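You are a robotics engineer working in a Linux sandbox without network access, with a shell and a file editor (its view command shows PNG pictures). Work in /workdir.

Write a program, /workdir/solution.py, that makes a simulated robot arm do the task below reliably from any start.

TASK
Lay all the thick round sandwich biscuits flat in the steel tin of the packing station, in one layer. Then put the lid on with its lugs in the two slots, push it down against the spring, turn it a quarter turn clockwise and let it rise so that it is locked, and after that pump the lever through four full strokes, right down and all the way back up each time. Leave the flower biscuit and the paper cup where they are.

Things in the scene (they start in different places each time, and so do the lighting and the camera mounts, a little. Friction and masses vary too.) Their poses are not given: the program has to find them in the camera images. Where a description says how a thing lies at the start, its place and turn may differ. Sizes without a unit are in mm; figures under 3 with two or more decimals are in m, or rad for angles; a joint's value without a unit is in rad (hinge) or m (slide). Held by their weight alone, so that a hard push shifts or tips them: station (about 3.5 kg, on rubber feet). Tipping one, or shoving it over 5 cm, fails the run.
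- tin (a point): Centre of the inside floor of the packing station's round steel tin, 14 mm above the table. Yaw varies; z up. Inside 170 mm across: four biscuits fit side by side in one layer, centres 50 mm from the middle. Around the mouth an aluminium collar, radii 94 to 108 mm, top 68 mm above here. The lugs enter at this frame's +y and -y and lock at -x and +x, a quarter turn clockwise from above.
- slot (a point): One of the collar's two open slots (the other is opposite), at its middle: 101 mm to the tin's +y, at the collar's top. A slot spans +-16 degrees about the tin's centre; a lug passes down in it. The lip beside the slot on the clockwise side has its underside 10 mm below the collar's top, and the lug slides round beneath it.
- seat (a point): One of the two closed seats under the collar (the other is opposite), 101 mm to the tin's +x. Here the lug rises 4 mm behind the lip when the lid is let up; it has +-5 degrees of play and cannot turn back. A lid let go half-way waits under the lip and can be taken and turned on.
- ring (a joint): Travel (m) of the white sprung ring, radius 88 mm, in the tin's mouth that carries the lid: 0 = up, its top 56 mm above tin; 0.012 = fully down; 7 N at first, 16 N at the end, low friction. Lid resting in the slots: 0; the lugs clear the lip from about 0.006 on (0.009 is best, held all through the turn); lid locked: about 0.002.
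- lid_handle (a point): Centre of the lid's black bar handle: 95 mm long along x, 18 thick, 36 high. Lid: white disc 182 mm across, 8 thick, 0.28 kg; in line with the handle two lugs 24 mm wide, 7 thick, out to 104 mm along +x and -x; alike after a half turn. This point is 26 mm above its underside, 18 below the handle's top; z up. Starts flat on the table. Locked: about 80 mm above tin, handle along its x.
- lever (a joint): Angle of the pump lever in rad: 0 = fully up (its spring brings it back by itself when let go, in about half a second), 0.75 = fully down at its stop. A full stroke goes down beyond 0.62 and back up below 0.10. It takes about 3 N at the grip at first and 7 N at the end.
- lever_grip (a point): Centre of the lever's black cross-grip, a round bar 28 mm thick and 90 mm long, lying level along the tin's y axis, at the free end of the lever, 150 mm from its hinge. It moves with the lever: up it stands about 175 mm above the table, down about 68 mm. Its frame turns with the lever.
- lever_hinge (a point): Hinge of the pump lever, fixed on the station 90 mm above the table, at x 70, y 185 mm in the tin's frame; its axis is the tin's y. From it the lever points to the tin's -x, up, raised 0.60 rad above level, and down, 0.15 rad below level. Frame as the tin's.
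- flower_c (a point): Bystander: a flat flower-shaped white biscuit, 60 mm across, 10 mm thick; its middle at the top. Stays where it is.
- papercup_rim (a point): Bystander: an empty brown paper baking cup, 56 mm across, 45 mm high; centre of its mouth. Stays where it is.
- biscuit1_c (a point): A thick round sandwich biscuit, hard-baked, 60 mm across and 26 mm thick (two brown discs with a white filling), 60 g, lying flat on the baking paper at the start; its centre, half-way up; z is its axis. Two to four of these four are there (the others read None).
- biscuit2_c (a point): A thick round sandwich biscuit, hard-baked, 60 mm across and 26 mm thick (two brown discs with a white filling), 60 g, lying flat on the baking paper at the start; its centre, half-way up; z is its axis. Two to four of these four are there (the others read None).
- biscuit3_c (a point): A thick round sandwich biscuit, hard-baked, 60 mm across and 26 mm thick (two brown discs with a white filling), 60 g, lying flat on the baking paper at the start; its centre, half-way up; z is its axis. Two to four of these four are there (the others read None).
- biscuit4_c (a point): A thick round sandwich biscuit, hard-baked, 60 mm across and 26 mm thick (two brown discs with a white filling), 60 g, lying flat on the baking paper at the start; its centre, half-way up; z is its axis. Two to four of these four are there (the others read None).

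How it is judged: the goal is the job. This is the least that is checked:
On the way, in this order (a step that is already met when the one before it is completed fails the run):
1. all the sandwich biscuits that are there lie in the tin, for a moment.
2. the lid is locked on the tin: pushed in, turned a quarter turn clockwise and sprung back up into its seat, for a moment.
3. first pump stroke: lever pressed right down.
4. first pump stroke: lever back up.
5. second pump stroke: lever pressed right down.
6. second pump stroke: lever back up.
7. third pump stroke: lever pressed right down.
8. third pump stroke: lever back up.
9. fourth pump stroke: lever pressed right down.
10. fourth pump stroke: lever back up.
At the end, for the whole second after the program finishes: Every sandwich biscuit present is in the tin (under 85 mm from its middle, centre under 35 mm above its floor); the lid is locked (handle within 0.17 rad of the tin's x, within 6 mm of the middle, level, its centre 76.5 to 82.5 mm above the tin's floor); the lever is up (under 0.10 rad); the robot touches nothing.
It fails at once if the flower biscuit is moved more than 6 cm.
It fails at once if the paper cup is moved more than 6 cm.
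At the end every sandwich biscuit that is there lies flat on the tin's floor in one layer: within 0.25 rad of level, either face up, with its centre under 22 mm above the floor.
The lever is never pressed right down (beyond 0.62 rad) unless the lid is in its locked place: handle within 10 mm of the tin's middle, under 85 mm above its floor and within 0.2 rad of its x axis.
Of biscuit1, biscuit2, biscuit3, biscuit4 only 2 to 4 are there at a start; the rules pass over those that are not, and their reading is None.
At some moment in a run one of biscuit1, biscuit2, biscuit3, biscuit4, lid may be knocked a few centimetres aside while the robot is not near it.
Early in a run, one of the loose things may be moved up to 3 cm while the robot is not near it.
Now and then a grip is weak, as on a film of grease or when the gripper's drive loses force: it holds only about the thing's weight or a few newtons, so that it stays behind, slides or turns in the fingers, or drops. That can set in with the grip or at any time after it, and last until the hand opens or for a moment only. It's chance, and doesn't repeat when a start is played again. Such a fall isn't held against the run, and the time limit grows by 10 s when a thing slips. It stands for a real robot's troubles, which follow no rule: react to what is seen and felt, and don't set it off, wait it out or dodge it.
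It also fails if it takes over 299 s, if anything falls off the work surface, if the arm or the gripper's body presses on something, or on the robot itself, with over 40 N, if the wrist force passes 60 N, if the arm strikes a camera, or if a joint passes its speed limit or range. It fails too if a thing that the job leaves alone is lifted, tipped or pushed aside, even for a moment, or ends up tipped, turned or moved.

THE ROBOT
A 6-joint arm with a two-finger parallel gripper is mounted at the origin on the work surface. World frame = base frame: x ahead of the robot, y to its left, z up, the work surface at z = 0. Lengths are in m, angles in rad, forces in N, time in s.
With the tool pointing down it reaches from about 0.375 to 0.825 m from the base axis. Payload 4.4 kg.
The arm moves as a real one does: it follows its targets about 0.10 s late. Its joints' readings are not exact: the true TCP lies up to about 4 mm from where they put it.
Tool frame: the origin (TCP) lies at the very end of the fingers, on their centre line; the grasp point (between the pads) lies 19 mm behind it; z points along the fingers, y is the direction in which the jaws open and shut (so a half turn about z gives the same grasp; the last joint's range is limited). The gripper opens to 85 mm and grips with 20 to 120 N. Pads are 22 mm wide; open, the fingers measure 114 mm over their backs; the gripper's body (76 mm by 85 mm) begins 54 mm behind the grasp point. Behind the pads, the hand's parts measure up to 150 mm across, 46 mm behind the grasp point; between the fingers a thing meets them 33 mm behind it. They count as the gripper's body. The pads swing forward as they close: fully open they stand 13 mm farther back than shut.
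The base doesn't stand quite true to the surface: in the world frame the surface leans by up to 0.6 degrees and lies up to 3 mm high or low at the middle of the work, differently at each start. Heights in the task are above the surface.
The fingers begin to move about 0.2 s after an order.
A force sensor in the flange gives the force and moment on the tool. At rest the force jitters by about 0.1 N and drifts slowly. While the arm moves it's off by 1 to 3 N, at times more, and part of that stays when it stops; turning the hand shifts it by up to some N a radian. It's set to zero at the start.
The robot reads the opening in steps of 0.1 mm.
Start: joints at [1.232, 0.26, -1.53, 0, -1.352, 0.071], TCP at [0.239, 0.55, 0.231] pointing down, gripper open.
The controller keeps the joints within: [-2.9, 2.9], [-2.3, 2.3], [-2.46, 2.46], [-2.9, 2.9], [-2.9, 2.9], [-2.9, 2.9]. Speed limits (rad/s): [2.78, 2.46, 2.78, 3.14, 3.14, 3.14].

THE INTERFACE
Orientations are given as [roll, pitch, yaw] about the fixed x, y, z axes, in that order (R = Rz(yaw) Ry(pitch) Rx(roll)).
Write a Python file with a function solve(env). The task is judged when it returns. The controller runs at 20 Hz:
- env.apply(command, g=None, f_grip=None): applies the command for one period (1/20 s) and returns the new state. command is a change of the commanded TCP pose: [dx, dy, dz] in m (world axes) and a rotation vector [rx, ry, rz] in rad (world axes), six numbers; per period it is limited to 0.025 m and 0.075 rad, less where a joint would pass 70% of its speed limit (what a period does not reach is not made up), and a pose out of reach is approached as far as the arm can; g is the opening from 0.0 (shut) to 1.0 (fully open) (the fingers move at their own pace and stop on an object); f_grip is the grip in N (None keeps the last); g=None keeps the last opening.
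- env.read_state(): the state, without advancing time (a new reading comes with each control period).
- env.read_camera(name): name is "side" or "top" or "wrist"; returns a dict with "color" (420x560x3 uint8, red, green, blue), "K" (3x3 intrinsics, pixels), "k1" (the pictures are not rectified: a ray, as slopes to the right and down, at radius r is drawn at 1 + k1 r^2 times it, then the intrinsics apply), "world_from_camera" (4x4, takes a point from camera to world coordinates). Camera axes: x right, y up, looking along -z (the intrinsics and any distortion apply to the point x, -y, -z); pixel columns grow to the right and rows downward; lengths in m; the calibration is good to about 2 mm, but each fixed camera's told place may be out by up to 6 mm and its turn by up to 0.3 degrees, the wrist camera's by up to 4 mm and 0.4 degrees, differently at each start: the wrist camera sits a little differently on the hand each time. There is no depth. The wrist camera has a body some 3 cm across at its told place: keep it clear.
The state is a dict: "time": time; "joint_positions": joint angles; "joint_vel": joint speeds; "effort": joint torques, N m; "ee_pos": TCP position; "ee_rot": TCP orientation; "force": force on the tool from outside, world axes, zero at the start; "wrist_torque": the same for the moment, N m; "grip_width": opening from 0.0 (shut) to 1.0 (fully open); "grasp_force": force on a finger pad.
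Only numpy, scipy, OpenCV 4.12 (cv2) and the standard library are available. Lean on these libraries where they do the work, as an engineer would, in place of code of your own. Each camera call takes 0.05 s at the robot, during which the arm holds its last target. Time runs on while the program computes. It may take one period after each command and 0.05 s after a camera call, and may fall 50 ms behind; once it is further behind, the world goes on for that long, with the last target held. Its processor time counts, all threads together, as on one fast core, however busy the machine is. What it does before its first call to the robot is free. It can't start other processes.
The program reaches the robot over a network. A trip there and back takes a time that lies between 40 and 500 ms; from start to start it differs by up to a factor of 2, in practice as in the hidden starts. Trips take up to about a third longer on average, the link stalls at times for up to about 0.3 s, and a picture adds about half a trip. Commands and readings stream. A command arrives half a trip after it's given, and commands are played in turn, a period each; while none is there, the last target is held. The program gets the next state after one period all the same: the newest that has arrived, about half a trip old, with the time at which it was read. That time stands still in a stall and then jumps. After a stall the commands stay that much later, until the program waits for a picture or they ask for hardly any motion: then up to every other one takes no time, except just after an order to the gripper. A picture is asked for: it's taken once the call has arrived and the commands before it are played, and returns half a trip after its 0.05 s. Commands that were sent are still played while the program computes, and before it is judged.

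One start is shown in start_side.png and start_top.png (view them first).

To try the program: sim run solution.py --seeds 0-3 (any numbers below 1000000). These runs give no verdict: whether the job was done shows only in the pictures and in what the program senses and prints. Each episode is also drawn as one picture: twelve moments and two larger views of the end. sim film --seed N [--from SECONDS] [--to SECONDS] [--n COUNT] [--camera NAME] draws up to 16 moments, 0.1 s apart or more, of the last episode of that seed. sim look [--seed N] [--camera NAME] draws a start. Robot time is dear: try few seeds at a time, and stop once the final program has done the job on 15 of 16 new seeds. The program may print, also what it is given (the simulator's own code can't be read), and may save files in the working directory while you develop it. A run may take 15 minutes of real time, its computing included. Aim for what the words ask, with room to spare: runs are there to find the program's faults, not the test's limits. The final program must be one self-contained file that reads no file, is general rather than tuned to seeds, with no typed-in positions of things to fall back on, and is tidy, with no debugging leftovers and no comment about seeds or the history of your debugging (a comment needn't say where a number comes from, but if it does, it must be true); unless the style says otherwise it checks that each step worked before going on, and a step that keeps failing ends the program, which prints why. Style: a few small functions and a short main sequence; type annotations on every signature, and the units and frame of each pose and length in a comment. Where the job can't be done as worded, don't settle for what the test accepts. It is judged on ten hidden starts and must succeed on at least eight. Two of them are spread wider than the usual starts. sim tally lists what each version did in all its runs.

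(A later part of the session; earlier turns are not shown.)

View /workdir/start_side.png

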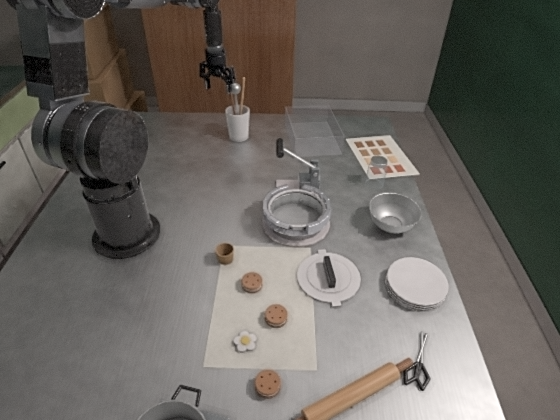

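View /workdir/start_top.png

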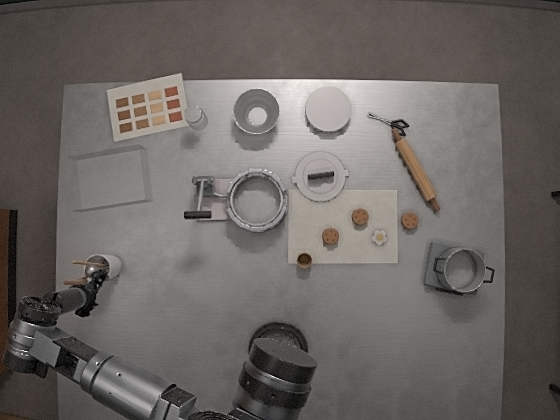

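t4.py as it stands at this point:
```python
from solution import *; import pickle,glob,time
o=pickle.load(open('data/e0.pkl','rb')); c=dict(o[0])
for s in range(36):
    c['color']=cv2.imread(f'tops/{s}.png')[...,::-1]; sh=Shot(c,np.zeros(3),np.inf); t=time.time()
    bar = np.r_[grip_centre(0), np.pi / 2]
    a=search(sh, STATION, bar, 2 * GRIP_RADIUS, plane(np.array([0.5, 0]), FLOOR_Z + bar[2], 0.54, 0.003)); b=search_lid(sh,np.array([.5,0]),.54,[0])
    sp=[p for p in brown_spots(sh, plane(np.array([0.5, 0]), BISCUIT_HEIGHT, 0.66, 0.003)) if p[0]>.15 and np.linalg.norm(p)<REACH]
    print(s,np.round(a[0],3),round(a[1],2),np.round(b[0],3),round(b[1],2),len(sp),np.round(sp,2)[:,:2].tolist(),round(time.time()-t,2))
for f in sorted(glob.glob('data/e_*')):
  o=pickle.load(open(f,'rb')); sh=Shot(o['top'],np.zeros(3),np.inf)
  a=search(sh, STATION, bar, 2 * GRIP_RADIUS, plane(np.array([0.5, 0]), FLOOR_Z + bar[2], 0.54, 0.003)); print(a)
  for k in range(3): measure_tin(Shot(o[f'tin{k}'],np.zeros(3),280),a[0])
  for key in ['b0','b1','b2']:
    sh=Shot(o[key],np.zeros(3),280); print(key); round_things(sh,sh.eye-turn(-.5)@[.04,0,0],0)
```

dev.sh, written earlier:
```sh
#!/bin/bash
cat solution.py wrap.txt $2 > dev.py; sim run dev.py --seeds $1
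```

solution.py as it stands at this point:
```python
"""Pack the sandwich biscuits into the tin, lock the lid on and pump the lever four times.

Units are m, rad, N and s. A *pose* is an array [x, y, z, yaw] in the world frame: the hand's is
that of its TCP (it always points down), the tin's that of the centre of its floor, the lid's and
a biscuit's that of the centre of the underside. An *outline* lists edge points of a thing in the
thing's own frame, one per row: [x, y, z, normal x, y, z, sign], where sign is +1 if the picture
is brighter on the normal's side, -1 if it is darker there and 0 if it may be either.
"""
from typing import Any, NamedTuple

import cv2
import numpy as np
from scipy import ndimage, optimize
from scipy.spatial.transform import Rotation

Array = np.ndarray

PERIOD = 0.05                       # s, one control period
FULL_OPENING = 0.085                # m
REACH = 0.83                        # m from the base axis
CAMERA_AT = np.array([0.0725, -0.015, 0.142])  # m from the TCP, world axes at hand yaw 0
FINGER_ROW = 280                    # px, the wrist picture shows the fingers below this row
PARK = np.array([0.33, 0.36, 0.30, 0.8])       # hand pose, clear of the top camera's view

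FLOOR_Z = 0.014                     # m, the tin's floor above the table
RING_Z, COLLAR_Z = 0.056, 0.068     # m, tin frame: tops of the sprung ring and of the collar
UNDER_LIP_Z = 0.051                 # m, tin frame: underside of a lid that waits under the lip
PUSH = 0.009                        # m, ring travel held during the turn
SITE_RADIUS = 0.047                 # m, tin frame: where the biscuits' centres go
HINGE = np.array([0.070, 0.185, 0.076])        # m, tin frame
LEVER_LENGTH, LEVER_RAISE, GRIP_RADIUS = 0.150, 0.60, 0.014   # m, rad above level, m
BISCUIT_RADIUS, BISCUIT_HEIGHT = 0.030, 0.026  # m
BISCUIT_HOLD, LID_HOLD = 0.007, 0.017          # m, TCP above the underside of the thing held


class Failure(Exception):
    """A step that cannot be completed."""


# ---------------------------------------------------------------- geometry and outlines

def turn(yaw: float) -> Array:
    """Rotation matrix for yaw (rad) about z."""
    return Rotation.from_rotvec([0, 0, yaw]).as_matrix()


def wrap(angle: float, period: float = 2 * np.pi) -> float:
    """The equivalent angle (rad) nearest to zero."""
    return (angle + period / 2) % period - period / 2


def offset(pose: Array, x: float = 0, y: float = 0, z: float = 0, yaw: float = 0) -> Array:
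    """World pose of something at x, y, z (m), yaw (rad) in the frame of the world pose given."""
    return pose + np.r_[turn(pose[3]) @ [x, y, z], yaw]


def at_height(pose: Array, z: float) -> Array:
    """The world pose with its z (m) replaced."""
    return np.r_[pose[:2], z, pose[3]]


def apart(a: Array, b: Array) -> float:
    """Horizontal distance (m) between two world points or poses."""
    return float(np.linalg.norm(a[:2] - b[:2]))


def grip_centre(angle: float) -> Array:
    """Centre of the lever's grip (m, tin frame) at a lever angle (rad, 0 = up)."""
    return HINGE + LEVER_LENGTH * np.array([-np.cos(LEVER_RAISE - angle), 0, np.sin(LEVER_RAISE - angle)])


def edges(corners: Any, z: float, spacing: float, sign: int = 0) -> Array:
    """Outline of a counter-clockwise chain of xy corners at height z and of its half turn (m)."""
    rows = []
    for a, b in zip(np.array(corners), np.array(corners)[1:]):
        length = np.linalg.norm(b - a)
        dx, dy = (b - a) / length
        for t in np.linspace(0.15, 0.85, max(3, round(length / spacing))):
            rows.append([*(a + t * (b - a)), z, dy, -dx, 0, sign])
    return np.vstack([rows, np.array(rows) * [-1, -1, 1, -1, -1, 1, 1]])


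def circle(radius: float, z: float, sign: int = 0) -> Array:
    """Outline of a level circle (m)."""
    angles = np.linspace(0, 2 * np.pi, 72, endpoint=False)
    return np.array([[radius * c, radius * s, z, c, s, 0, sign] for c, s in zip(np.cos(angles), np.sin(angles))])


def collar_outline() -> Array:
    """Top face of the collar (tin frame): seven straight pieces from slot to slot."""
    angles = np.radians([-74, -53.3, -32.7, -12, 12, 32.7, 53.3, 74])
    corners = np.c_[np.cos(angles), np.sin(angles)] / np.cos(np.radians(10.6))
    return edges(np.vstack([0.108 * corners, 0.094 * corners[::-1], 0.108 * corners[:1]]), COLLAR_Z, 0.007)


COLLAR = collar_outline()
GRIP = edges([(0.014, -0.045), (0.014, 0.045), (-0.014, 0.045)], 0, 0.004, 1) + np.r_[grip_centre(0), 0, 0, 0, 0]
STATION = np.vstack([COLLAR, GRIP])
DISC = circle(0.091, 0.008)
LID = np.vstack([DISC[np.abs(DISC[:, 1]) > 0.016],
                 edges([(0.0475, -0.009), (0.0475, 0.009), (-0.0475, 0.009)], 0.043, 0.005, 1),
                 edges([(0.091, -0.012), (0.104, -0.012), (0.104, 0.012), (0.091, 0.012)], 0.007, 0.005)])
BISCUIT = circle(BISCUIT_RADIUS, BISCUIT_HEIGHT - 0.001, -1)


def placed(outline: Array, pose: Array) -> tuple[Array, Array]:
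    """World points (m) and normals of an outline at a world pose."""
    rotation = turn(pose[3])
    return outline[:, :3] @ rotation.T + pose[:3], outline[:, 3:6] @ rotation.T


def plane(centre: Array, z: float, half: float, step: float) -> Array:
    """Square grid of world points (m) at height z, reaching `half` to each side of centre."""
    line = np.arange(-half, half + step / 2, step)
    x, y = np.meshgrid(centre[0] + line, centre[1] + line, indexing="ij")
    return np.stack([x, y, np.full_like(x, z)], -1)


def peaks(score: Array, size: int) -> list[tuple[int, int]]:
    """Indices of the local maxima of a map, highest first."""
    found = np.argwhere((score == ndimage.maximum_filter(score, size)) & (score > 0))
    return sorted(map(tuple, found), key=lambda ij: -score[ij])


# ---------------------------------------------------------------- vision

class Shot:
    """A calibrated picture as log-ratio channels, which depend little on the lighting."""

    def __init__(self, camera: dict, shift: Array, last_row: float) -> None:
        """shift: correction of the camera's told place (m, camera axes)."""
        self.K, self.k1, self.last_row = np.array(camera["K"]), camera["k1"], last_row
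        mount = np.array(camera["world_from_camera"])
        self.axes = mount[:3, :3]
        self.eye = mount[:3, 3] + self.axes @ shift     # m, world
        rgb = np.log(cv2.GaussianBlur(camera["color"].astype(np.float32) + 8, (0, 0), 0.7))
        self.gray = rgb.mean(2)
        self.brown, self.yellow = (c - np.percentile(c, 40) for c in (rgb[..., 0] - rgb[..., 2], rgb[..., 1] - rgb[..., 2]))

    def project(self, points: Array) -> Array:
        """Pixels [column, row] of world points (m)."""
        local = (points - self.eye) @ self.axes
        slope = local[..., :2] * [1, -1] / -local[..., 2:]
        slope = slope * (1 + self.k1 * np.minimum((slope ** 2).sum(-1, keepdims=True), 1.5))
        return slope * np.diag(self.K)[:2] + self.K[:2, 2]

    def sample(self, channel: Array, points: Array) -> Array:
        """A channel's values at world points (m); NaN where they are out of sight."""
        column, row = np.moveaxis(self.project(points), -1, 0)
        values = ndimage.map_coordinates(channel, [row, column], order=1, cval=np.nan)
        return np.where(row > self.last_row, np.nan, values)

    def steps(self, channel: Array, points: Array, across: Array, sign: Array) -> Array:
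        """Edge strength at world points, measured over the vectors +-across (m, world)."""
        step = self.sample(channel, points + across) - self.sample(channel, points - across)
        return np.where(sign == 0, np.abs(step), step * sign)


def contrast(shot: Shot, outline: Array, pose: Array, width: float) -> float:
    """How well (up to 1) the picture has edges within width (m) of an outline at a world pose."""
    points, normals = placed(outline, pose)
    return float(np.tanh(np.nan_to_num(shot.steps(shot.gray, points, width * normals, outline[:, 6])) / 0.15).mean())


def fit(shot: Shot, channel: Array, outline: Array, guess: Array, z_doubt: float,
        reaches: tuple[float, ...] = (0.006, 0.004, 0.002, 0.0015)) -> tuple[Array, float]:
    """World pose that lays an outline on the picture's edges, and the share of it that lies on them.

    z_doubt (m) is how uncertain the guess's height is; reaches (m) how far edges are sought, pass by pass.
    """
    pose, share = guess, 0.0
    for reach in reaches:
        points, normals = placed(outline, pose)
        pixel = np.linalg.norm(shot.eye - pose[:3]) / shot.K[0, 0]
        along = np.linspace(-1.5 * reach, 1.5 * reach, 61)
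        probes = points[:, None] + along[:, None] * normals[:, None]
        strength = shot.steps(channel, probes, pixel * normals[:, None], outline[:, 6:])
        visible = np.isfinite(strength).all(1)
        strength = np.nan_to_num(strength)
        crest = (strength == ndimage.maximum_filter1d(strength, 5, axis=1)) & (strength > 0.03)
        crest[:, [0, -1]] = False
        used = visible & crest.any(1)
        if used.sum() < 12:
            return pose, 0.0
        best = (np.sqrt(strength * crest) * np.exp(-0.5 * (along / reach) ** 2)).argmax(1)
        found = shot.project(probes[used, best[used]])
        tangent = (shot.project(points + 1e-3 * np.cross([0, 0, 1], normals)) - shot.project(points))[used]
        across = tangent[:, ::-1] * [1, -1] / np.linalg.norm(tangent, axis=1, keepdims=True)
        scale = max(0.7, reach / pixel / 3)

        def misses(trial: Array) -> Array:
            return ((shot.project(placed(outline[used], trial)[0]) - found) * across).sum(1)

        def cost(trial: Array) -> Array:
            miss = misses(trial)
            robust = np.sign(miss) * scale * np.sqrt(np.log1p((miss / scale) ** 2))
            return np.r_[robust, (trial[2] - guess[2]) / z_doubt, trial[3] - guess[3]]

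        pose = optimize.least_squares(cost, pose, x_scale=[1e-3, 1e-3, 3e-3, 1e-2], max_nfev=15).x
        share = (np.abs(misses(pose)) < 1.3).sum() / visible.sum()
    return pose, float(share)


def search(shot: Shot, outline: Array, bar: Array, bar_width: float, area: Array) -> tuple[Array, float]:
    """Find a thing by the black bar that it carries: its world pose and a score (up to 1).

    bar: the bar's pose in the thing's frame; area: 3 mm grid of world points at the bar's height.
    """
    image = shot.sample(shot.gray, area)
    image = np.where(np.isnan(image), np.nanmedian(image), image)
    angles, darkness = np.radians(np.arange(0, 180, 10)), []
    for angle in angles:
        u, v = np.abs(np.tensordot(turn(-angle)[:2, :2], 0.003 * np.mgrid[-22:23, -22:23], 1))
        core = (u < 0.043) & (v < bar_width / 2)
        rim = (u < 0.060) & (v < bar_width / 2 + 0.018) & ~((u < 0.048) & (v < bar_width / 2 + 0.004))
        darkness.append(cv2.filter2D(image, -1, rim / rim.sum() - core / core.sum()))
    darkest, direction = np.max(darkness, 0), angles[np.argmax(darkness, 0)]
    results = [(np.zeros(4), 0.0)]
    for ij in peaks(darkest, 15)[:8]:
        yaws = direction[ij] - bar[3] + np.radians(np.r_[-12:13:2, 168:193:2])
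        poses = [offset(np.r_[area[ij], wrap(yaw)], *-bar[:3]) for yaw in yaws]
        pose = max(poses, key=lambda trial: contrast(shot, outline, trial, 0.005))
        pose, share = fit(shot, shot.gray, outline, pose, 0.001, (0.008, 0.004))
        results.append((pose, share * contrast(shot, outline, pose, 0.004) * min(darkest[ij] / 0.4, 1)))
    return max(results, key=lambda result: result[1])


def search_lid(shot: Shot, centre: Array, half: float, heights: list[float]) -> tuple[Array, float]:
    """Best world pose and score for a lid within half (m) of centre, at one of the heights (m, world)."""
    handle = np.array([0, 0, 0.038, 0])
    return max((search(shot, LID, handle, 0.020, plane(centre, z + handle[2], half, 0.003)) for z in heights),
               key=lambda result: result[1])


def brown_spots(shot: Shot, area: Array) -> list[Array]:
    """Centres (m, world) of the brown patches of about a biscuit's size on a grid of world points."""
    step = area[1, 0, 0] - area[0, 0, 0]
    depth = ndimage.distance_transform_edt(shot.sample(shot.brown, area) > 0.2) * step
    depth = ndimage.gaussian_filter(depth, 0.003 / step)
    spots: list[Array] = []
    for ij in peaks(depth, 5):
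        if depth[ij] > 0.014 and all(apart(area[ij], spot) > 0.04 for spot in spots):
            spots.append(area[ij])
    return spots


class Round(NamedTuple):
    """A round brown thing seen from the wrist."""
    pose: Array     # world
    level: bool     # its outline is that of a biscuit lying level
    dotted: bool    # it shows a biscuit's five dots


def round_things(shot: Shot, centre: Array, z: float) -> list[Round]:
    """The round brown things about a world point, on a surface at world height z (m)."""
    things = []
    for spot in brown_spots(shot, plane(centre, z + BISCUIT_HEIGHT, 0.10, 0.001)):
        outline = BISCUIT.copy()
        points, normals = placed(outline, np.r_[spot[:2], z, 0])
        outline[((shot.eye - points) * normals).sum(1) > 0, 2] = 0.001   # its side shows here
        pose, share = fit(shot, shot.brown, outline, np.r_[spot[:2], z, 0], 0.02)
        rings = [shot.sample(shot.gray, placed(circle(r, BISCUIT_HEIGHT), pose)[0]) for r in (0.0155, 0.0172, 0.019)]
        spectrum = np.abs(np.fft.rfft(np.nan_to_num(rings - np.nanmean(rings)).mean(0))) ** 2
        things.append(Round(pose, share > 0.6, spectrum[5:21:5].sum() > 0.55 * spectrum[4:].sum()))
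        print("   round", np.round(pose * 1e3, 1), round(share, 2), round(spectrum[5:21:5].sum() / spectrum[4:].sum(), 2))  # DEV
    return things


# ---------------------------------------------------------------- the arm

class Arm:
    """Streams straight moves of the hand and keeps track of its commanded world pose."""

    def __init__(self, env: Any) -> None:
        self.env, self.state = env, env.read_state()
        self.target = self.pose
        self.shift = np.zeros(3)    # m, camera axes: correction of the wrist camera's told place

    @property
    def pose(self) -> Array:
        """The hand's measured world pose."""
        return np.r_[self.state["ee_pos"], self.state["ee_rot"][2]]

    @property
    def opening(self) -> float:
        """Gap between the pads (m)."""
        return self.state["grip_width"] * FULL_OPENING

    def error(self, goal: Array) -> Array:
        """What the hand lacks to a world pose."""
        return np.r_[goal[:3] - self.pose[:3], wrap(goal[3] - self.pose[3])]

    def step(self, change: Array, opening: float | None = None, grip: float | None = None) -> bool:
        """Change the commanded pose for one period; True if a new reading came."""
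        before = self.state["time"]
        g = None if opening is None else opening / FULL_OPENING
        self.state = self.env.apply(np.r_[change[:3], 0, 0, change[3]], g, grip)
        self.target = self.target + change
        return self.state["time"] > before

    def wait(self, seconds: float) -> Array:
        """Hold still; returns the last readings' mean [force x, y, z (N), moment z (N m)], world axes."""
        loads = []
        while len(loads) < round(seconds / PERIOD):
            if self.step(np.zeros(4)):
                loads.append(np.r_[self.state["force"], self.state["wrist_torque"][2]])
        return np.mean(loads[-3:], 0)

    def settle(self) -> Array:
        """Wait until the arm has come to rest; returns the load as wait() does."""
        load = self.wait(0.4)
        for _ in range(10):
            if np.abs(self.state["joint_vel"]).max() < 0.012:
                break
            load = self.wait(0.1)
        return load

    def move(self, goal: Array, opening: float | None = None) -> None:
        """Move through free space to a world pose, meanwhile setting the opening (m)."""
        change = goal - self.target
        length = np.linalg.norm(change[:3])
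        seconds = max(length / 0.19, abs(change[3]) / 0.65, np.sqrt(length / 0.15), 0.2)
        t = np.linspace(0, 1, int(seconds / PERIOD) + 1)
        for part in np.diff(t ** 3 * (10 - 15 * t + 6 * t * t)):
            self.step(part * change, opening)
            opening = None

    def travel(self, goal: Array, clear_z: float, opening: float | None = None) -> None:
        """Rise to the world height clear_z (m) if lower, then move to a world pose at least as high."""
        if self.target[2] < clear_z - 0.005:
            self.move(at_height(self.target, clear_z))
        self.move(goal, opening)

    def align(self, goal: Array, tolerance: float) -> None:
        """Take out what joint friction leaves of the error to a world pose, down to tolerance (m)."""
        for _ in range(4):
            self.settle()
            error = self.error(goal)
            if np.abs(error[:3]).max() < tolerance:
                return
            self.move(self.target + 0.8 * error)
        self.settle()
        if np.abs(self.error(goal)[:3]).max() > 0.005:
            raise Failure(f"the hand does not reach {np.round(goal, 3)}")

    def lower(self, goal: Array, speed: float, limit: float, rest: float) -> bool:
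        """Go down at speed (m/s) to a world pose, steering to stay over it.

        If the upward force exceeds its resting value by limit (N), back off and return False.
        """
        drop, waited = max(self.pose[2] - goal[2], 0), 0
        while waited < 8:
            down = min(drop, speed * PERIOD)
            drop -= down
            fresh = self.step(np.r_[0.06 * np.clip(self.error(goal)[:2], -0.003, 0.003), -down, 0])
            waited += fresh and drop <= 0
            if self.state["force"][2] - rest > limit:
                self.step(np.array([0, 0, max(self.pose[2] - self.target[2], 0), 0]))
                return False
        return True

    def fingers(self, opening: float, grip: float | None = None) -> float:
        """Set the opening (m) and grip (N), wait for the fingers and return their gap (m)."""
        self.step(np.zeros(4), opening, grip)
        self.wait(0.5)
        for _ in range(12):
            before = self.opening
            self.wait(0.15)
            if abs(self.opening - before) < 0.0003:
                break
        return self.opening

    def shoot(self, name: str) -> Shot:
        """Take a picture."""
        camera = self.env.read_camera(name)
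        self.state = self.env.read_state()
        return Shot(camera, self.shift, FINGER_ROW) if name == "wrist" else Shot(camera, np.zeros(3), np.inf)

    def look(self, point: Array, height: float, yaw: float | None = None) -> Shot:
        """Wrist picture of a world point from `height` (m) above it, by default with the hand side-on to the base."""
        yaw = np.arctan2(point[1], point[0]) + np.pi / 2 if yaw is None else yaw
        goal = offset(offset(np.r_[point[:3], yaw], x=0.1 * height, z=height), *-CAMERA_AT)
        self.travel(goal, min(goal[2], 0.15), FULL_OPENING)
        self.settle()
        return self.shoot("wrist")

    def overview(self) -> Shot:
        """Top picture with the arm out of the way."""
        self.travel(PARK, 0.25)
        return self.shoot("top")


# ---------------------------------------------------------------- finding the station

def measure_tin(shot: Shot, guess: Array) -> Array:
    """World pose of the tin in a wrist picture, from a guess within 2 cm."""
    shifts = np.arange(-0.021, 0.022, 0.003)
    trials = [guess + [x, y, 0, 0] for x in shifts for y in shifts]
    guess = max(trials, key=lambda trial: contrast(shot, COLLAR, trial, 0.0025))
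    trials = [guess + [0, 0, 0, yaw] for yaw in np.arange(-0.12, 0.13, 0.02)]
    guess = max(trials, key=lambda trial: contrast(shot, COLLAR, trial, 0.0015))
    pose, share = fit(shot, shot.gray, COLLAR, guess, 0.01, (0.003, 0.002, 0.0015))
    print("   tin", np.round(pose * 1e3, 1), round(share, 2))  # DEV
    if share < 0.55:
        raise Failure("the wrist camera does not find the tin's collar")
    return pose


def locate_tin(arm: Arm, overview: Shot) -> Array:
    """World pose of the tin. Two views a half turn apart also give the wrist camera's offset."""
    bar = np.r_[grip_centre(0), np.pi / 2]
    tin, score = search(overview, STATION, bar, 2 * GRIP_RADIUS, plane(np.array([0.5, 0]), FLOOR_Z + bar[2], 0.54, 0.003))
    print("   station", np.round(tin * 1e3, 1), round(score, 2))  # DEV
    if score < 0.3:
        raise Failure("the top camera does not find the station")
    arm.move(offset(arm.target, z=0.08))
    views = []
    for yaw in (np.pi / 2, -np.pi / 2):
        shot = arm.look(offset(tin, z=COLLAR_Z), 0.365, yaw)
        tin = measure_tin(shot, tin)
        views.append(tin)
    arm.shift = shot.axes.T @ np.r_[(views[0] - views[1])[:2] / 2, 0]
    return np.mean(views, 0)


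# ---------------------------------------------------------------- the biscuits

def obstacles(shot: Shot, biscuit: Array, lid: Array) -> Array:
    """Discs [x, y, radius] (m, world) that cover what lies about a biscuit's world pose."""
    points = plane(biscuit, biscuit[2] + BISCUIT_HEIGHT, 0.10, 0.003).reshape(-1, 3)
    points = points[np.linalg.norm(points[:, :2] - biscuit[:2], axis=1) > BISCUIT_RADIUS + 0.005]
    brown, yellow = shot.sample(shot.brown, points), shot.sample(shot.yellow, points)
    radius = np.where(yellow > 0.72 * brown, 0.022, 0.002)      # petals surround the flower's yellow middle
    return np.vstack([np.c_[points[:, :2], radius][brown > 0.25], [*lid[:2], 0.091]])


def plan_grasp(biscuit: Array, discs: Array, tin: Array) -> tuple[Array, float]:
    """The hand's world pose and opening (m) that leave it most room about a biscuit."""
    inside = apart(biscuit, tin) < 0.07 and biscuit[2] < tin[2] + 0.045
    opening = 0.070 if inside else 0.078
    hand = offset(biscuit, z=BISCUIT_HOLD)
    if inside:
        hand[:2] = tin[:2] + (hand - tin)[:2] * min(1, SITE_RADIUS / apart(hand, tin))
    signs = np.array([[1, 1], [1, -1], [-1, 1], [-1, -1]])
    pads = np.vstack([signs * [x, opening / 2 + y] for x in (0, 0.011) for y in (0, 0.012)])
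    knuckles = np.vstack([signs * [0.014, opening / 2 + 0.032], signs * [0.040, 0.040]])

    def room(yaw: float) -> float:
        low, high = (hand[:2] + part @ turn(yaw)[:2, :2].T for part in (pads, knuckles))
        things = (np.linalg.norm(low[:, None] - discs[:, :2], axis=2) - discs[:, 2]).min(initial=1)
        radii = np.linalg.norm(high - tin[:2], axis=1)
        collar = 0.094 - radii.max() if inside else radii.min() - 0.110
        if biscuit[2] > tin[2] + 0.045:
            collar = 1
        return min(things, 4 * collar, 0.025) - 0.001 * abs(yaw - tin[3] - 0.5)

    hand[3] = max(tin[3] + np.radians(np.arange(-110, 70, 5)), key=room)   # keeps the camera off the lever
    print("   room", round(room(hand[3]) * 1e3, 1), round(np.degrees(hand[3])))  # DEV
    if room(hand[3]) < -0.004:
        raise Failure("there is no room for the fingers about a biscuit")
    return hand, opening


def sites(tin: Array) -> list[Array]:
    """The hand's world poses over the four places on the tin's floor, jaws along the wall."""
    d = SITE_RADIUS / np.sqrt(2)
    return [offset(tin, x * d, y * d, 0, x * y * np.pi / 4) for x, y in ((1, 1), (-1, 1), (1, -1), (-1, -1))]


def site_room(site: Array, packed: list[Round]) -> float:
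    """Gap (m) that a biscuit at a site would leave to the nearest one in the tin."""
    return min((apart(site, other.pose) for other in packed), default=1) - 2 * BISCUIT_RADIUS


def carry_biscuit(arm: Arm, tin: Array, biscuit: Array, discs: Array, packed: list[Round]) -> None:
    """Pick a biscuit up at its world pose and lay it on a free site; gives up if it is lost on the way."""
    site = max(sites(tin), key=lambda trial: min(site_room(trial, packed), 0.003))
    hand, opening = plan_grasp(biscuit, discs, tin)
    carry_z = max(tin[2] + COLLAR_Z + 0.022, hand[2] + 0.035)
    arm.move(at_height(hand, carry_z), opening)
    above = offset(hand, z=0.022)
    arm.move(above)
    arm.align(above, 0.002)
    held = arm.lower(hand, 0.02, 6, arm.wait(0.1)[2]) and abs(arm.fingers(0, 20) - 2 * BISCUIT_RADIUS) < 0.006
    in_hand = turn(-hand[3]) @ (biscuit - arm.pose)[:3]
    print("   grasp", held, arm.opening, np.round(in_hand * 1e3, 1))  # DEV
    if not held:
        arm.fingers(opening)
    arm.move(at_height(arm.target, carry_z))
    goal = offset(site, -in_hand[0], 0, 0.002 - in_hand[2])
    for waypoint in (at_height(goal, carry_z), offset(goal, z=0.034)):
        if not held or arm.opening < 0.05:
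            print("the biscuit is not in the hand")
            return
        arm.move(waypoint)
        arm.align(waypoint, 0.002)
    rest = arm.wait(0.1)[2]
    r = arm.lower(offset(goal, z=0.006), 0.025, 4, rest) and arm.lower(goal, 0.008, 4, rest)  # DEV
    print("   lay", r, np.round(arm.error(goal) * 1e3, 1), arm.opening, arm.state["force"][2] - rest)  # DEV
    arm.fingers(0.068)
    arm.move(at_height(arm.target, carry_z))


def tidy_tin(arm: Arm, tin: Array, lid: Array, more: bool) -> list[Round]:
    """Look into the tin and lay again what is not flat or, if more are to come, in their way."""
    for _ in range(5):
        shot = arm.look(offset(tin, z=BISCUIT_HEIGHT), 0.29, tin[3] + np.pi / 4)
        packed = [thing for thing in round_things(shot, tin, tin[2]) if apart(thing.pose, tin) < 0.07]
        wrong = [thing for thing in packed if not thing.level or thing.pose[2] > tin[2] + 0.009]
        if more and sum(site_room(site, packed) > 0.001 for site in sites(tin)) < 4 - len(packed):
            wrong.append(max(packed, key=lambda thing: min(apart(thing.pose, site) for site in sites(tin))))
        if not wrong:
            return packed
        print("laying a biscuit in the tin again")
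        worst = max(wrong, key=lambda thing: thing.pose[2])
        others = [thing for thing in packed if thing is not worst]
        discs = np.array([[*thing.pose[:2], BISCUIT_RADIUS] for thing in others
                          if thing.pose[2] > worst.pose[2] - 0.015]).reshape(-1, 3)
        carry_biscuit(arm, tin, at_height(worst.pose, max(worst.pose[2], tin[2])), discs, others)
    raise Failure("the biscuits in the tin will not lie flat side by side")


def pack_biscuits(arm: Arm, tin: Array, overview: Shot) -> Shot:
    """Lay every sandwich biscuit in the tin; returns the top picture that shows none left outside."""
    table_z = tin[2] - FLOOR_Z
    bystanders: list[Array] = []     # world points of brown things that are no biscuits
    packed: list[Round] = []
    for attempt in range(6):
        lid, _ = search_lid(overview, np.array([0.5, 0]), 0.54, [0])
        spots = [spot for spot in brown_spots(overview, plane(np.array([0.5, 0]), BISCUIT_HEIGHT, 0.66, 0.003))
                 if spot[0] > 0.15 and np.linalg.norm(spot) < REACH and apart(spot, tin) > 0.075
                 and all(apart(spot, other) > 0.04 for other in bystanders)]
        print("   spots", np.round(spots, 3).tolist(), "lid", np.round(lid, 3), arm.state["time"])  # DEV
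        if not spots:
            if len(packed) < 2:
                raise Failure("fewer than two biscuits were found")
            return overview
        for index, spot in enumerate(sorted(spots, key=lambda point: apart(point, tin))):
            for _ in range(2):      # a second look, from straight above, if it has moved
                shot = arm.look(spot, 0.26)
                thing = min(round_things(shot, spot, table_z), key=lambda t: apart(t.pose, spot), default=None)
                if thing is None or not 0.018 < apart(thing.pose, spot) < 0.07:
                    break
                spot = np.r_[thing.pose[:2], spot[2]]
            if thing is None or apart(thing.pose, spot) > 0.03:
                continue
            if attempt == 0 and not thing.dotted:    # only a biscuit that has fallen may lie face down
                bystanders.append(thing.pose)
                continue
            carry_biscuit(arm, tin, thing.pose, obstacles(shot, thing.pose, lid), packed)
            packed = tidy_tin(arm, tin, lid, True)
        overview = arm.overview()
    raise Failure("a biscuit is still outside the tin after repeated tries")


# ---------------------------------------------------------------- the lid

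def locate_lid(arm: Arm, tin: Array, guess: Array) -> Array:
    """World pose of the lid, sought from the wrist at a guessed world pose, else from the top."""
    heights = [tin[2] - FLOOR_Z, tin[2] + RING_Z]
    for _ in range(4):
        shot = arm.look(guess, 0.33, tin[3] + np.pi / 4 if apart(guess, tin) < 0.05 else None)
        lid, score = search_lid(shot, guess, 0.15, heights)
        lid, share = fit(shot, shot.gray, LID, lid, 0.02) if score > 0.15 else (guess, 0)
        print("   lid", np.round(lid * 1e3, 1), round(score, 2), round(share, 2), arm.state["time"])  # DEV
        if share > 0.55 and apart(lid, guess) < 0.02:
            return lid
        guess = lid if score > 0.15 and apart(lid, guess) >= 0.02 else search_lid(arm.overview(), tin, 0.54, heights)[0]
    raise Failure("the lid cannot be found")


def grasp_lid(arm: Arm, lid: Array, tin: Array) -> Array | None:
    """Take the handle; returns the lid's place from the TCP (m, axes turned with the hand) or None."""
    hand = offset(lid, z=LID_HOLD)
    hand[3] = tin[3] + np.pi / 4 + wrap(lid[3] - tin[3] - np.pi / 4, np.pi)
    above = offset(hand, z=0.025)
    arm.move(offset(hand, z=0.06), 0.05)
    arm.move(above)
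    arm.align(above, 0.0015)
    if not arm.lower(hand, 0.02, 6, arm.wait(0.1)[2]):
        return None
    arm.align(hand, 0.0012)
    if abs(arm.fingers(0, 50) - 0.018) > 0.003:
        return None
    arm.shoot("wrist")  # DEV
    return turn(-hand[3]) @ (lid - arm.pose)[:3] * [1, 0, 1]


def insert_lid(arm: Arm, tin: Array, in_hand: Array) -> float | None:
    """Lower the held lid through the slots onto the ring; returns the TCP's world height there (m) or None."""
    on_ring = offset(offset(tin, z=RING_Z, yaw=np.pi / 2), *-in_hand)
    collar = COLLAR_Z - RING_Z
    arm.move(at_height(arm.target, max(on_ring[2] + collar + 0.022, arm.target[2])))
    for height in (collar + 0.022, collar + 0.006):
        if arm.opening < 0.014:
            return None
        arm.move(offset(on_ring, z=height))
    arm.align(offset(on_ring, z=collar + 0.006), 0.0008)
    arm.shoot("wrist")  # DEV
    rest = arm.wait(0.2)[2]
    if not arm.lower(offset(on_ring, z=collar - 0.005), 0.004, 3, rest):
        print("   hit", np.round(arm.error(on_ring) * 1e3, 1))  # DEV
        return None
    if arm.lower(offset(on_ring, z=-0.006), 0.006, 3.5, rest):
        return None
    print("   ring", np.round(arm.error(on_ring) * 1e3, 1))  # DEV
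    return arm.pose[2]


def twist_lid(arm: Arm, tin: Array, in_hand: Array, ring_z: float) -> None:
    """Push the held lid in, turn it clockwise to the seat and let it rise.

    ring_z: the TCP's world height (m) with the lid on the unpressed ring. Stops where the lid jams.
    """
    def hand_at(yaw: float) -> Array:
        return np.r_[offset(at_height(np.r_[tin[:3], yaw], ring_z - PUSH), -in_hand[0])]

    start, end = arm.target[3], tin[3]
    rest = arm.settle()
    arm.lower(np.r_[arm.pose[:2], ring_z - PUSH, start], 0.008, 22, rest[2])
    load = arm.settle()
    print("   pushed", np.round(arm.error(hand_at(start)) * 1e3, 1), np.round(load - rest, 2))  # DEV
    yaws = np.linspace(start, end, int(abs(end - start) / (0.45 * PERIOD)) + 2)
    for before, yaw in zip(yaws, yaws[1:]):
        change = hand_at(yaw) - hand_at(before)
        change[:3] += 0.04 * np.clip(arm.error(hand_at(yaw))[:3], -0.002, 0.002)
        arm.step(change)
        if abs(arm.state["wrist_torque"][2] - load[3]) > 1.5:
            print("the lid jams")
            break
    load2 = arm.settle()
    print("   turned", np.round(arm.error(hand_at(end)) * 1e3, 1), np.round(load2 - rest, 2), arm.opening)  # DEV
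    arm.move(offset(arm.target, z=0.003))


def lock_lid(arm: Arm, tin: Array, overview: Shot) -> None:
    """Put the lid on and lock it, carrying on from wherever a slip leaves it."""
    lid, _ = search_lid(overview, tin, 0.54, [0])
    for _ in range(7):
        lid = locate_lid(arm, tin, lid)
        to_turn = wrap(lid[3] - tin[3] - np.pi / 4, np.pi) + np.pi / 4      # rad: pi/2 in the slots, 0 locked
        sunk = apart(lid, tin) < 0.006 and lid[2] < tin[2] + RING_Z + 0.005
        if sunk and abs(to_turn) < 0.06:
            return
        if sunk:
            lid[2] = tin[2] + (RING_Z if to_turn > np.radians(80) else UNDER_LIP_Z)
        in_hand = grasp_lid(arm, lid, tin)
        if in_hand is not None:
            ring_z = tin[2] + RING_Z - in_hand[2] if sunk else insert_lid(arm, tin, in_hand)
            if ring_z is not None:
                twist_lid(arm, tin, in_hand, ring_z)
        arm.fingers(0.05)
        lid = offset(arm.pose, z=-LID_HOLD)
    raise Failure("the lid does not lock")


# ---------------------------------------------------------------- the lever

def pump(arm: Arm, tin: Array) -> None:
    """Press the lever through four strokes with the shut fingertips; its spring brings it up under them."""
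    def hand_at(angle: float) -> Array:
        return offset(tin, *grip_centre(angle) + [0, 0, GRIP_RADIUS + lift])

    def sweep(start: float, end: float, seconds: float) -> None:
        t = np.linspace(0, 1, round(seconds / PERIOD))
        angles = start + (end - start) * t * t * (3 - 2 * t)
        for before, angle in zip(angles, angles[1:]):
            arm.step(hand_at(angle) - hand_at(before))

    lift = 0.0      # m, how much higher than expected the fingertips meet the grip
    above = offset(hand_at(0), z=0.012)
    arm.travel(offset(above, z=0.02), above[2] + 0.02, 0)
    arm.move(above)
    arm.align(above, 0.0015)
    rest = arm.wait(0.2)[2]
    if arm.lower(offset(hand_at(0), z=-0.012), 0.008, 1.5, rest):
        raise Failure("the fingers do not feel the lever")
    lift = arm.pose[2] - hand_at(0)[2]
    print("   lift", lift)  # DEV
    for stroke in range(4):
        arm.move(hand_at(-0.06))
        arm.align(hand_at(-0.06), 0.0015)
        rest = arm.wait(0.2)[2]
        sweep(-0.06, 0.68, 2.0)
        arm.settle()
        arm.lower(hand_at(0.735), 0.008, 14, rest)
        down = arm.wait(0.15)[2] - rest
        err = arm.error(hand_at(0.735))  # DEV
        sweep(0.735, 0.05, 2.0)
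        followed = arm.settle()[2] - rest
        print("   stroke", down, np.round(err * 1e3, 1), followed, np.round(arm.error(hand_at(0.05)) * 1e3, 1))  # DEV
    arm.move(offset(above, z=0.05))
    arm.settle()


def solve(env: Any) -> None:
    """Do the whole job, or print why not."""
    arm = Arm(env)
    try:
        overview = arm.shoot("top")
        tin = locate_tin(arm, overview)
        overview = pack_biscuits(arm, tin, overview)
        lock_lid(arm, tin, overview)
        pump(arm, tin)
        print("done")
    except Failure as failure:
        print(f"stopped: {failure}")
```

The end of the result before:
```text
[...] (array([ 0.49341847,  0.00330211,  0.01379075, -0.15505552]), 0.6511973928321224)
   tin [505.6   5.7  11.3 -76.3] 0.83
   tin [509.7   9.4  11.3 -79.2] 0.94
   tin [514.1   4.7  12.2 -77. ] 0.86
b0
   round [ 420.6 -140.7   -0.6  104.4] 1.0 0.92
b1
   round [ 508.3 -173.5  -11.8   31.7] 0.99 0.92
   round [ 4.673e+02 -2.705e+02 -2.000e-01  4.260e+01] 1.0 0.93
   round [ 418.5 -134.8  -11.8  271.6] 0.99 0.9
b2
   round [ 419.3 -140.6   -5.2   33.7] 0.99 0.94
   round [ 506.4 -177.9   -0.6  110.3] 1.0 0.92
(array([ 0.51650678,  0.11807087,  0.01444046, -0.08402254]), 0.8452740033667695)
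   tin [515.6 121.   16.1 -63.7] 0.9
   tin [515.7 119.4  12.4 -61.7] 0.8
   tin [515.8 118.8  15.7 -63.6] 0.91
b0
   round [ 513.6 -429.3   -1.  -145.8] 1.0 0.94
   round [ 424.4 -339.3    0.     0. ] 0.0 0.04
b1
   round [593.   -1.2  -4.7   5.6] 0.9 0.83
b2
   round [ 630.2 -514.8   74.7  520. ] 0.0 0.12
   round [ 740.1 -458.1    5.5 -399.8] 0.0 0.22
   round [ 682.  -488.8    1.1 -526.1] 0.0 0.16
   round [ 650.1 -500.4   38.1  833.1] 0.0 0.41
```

```bash
cd /workdir; cat > ed.py <<'E'
import sys
def sub(pairs,f='solution.py'):
    s=open(f).read()
    for a,b in pairs:
        assert s.count(a)==1,(s.count(a),a)
        s=s.replace(a,b)
    open(f,'w').write(s)
E
python3 - <<'E'
from ed import sub
sub([('''    spots: list[Array] = []
    for ij in peaks(depth, 5):
        if depth[ij] > 0.014 and all(''','''    cores, _ = ndimage.label(depth > 0.014)
    short = [False] + [np.hypot(*cores[box].shape) * step < 0.12 for box in ndimage.find_objects(cores)]
    spots: list[Array] = []
    for ij in peaks(depth, 5):
        if short[cores[ij]] and all('''),
('''        outline = BISCUIT.copy()
        points, normals = placed(outline, np.r_[spot[:2], z, 0])
        outline[((shot.eye - points) * normals).sum(1) > 0, 2] = 0.001   # its side shows here
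        pose, share = fit(shot, shot.brown, outline,''','''        points, normals = placed(BISCUIT, np.r_[spot[:2], z, 0])
        side_hidden = ((shot.eye - points) * normals).sum(1) < 0.004
        pose, share = fit(shot, shot.brown, BISCUIT[side_hidden],'''),
('np.arange(-0.021, 0.022, 0.003)','np.arange(-0.027, 0.028, 0.003)'),('np.arange(-0.12, 0.13, 0.02)','np.arange(-0.16, 0.17, 0.02)'),
('z + BISCUIT_HEIGHT, 0.10, 0.001)','z + BISCUIT_HEIGHT, 0.12, 0.001)'),('< 0.07:\n                    break','< 0.09:\n                    break')])
E
python3 t4.py | cut -c1-200 | awk 'NR>30 || NR<4'; ./dev.sh 0
```

```text
0 [ 0.521  0.118  0.015 -0.297] 0.92 [ 0.689 -0.076 -0.     0.865] 0.97 5 [[0.56, -0.23], [0.46, -0.24], [0.55, -0.33], [0.47, -0.08], [0.4, -0.34]] 0.95
1 [0.536 0.146 0.014 0.245] 0.72 [ 0.567 -0.148 -0.     0.681] 0.67 3 [[0.37, -0.23], [0.52, -0.4], [0.53, -0.28]] 0.97
2 [ 0.526  0.137  0.014 -0.273] 0.8 [ 0.688 -0.086 -0.     0.8  ] 0.99 4 [[0.35, -0.27], [0.54, -0.19], [0.47, -0.1], [0.37, -0.17]] 1.0
30 [0.538 0.157 0.014 0.071] 0.84 [ 0.636 -0.207 -0.    -2.819] 0.71 3 [[0.53, -0.33], [0.34, -0.33], [0.45, -0.07]] 0.98
31 [ 0.454  0.204  0.014 -0.058] 0.84 [ 0.548 -0.145 -0.     1.075] 0.64 5 [[0.59, -0.33], [0.4, -0.25], [0.4, -0.13], [0.47, -0.36], [0.41, -0.44]] 1.04
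32 [ 0.475  0.087  0.014 -0.085] 0.96 [ 0.713 -0.06  -0.     0.768] 0.97 5 [[0.64, -0.25], [0.55, -0.37], [0.48, -0.25], [0.47, -0.14], [0.36, -0.06]] 0.93
33 [ 0.494  0.09   0.015 -0.167] 0.8 [ 0.646 -0.366 -0.     2.144] 0.92 5 [[0.45, -0.19], [0.64, -0.15], [0.4, -0.33], [0.54, -0.13], [0.49, -0.4]] 0.93
34 [0.519 0.067 0.013 0.059] 0.93 [ 0.615 -0.163 -0.     0.391] 0.66 5 [[0.41, -0.2], [0.46, -0.3], [0.44, -0.39], [0.47, -0.15], [0.57, -0.54]] 0.91
35 [0.534 0.182 0.014 0.273] 0.75 [ 0.567 -0.212 -0.     2.771] 0.71 5 [[0.45, -0.31], [0.4, -0.2], [0.58, -0.42], [0.45, -0.09], [0.33, -0.13]] 1.0
(array([ 0.49341847,  0.00330211,  0.01379075, -0.15505552]), 0.6511973928321224)
   tin [505.6   5.7  11.3 -76.3] 0.83
   tin [509.7   9.4  11.3 -79.2] 0.94
   tin [514.1   4.7  12.2 -77. ] 0.86
b0
   round [ 420.6 -140.7   -0.6  104.3] 1.0 0.92
b1
   round [ 341.5 -368.6   -1.1  136.1] 0.83 0.07
   round [ 4.199e+02 -1.411e+02 -4.000e-01  4.820e+01] 1.0 0.81
   round [ 5.053e+02 -1.780e+02 -4.000e-01  2.410e+01] 0.98 0.82
   round [ 4.673e+02 -2.705e+02 -3.000e-01  4.270e+01] 1.0 0.93
b2
   round [ 468.1 -271.3   -1.3 -171.4] 1.0 0.9
   round [ 420.6 -141.    -0.5   79.5] 1.0 0.94
   round [ 506.4 -177.9   -0.6  110.4] 1.0 0.92
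(array([ 0.51650678,  0.11807087,  0.01444046, -0.08402254]), 0.8452740033667695)
   tin [515.6 121.   16.1 -63.7] 0.9
   tin [515.7 119.4  12.4 -61.7] 0.8
   tin [515.8 118.8  15.7 -63.6] 0.91
b0
   round [ 513.6 -429.3   -1.  -142.9] 1.0 0.94
   round [ 424.4 -339.3    0.     0. ] 0.0 0.04
b1
   round [592.1  -2.3  -1.   12.6] 0.94 0.72
b2
seed 0: ran (225.26 s, 4.17 s of it while the program computed)
  peaks (forces smoothed over 0.04 s; joint_speed as a share of its limit): {'wrist_N': 49.04, 'joint_speed': 0.59}
  printed:
       station [ 520.8  117.8   14.6 -298.3] 0.92
       tin [ 513.1  113.4   14.3 -279.6] 0.86
       tin [ 514.2  117.    14.8 -277.7] 0.78
       spots [[0.464, -0.237, 0.026], [0.56, -0.234, 0.026], [0.551, -0.327, 0.026], [0.467, -0.081, 0.026], [0.395, -0.336, 0.026]] lid [ 0.689 -0.076 -0.     0.865] 10.15
       round [ 4.606e+02 -8.340e+01 -1.000e-01 -1.007e+02] 1.0 0.91
       room 25.0 14
       grasp True 0.05906803278688525 [ 2.   0.  -5.4]
       lay True [-0.7  0.5 -1.3  0.2] 0.05894262295081968 0.22418834647699692
       round [555.3 136.9  16.6 -10.2] 1.0 0.83
       round [ 4.604e+02 -2.390e+02  3.000e-01  2.110e+01] 0.95 0.88
       round [ 5.562e+02 -2.356e+02 -1.000e-01 -1.108e+02] 1.0 0.9
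       round [ 548.  -324.6    6.6  367.6] 0.77 0.38
       room 23.2 44
       grasp True 0.0588172131147541 [ 1.3 -1.  -5.1]
    the biscuit is not in the hand
       round [550.6 137.5  16.6  -7.6] 0.99 0.84
       round [ 5.524e+02 -2.325e+02  2.000e-01 -1.760e+01] 0.96 0.9
       round [ 5.483e+02 -3.278e+02 -2.000e-01  1.361e+02] 1.0 0.88
       round [ 460.  -238.5   -3.    49.4] 1.0 0.9
       room 25.0 14
       grasp True 0.05894262295081968 [ 1.4  0.2 -4.7]
    the biscuit is not in the hand
       round [489.8 145.7  18.5   1.4] 0.98 0.88
    laying a biscuit in the tin again
       room 20.4 -51
       grasp True 0.05894262295081968 [-0.1  1.5 -5.8]
       lay False [ 2.2  0.9 -1.3 -0.6] 0.0588172131147541 50.49478746995706
       round [552.8 136.6  16.4  -6.8] 1.0 0.85
       round [ 459.3 -238.6   -0.    54.1] 0.98 0.9
       round [ 5.486e+02 -3.289e+02  4.000e-01 -3.020e+01] 1.0 0.9
       round [ 553.7 -233.6    1.2   49. ] 1.0 0.49
       room 24.5 39
       grasp True 0.05894262295081968 [ 0.4 -1.2 -4.4]
       lay False [ 0.2  0.8 -0.9  0.5] 0.0588172131147541 36.05885789339645
       round [552.2 136.5  19.1  -2.4] 0.94 0.84
       round [489.2 154.3  15.8  -0.5] 1.0 0.89
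       round [ 3.888e+02 -3.341e+02 -3.000e-01  8.980e+01] 1.0 0.31
       spots [[0.557, -0.231, 0.026], [0.464, -0.237, 0.026]] lid [ 0.689 -0.076 -0.     0.865] 99.0917
       round [ 4.603e+02 -2.391e+02  2.000e-01  4.160e+01] 0.98 0.86
       round [ 5.534e+02 -2.332e+02 -2.000e-01  1.359e+02] 1.0 0.9
       room 25.0 14
       grasp True 0.05894262295081968 [ 1.5 -0.3 -5. ]
       lay False [ 2.3  0.9  0.4 -1. ] 0.0588172131147541 8.983274058449751
       round [552.  136.3  20.3  -1.2] 0.93 0.86
       round [537.8  72.3  13.8 -65.4] 0.96 0.84
       round [489.1 154.5  15.3   1.2] 1.0 0.88
       round [ 459.8 -238.7   -3.6  -51.9] 1.0 0.9
       room 25.0 14
       grasp True 0.05906803278688525 [-0.2  1.  -5.7]
       lay True [ 0.4  1.2 -0.4 -0.5] 0.05894262295081968 0.3768874854954902
       round [474.1  91.1  23.3  -3.5] 0.98 0.79
       round [537.2  74.2  20.   22. ] 0.75 0.92
       round [ 5.520e+02  1.363e+02  2.080e+01 -3.000e-01] 0.94 0.86
       round [489.7 153.9  18.3   1.3] 0.94 0.89
       spots [] lid [ 0.689 -0.076 -0.    -2.276] 141.1083
       lid [ 262.   513.2    1.9 1241.5] 0.23 0.48 145.0833
       lid [ 262.   513.2    1.9 1241.5] 0.08 0 147.0417
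       lid [ 6.824e+02 -7.640e+01 -2.000e-01  8.790e+02] 0.82 0.8 155.2917
       ring [-0.6  0.4 -1.   2.1]
       pushed [-2.2 -0.7 -2.8  0.8] [ 3.43  1.03  4.28 -0.01]
       turned [ 0.1 -0.1  0.  -0.9] [ 9.18 -9.13  6.06  0.12] 0.017181147540983606
       lid [ 513.3  114.5   69.5 2872.8] 0.63 0.72 184.3
       lift 0.0019317890313967356
       stroke 7.493447738310242 [ 0.4 -1.4 -0.9 -4.6] 2.522559378241846 [-1.1  3.6  2.9  0.3]
       stroke 6.375849908281265 [ 0.9 -1.5 -0.6 -4.8] 1.9196877905006502 [-2.5  2.2  0.7 -0.2]
       stroke 7.12757738911478 [ 0.3 -1.1 -0.8 -0.7] 2.0035834158916273 [-0.2  1.6  2.4  0.1]
       stroke 6.249453853032202 [ 0.9 -1.5 -0.6 -5.1] 1.6673145242307603 [-2.9  2.6  0.8 -1.1]
    done
    rec 427668
seed 0 drawn, picture: /workdir/pics/film_4_0.png
1 run
```

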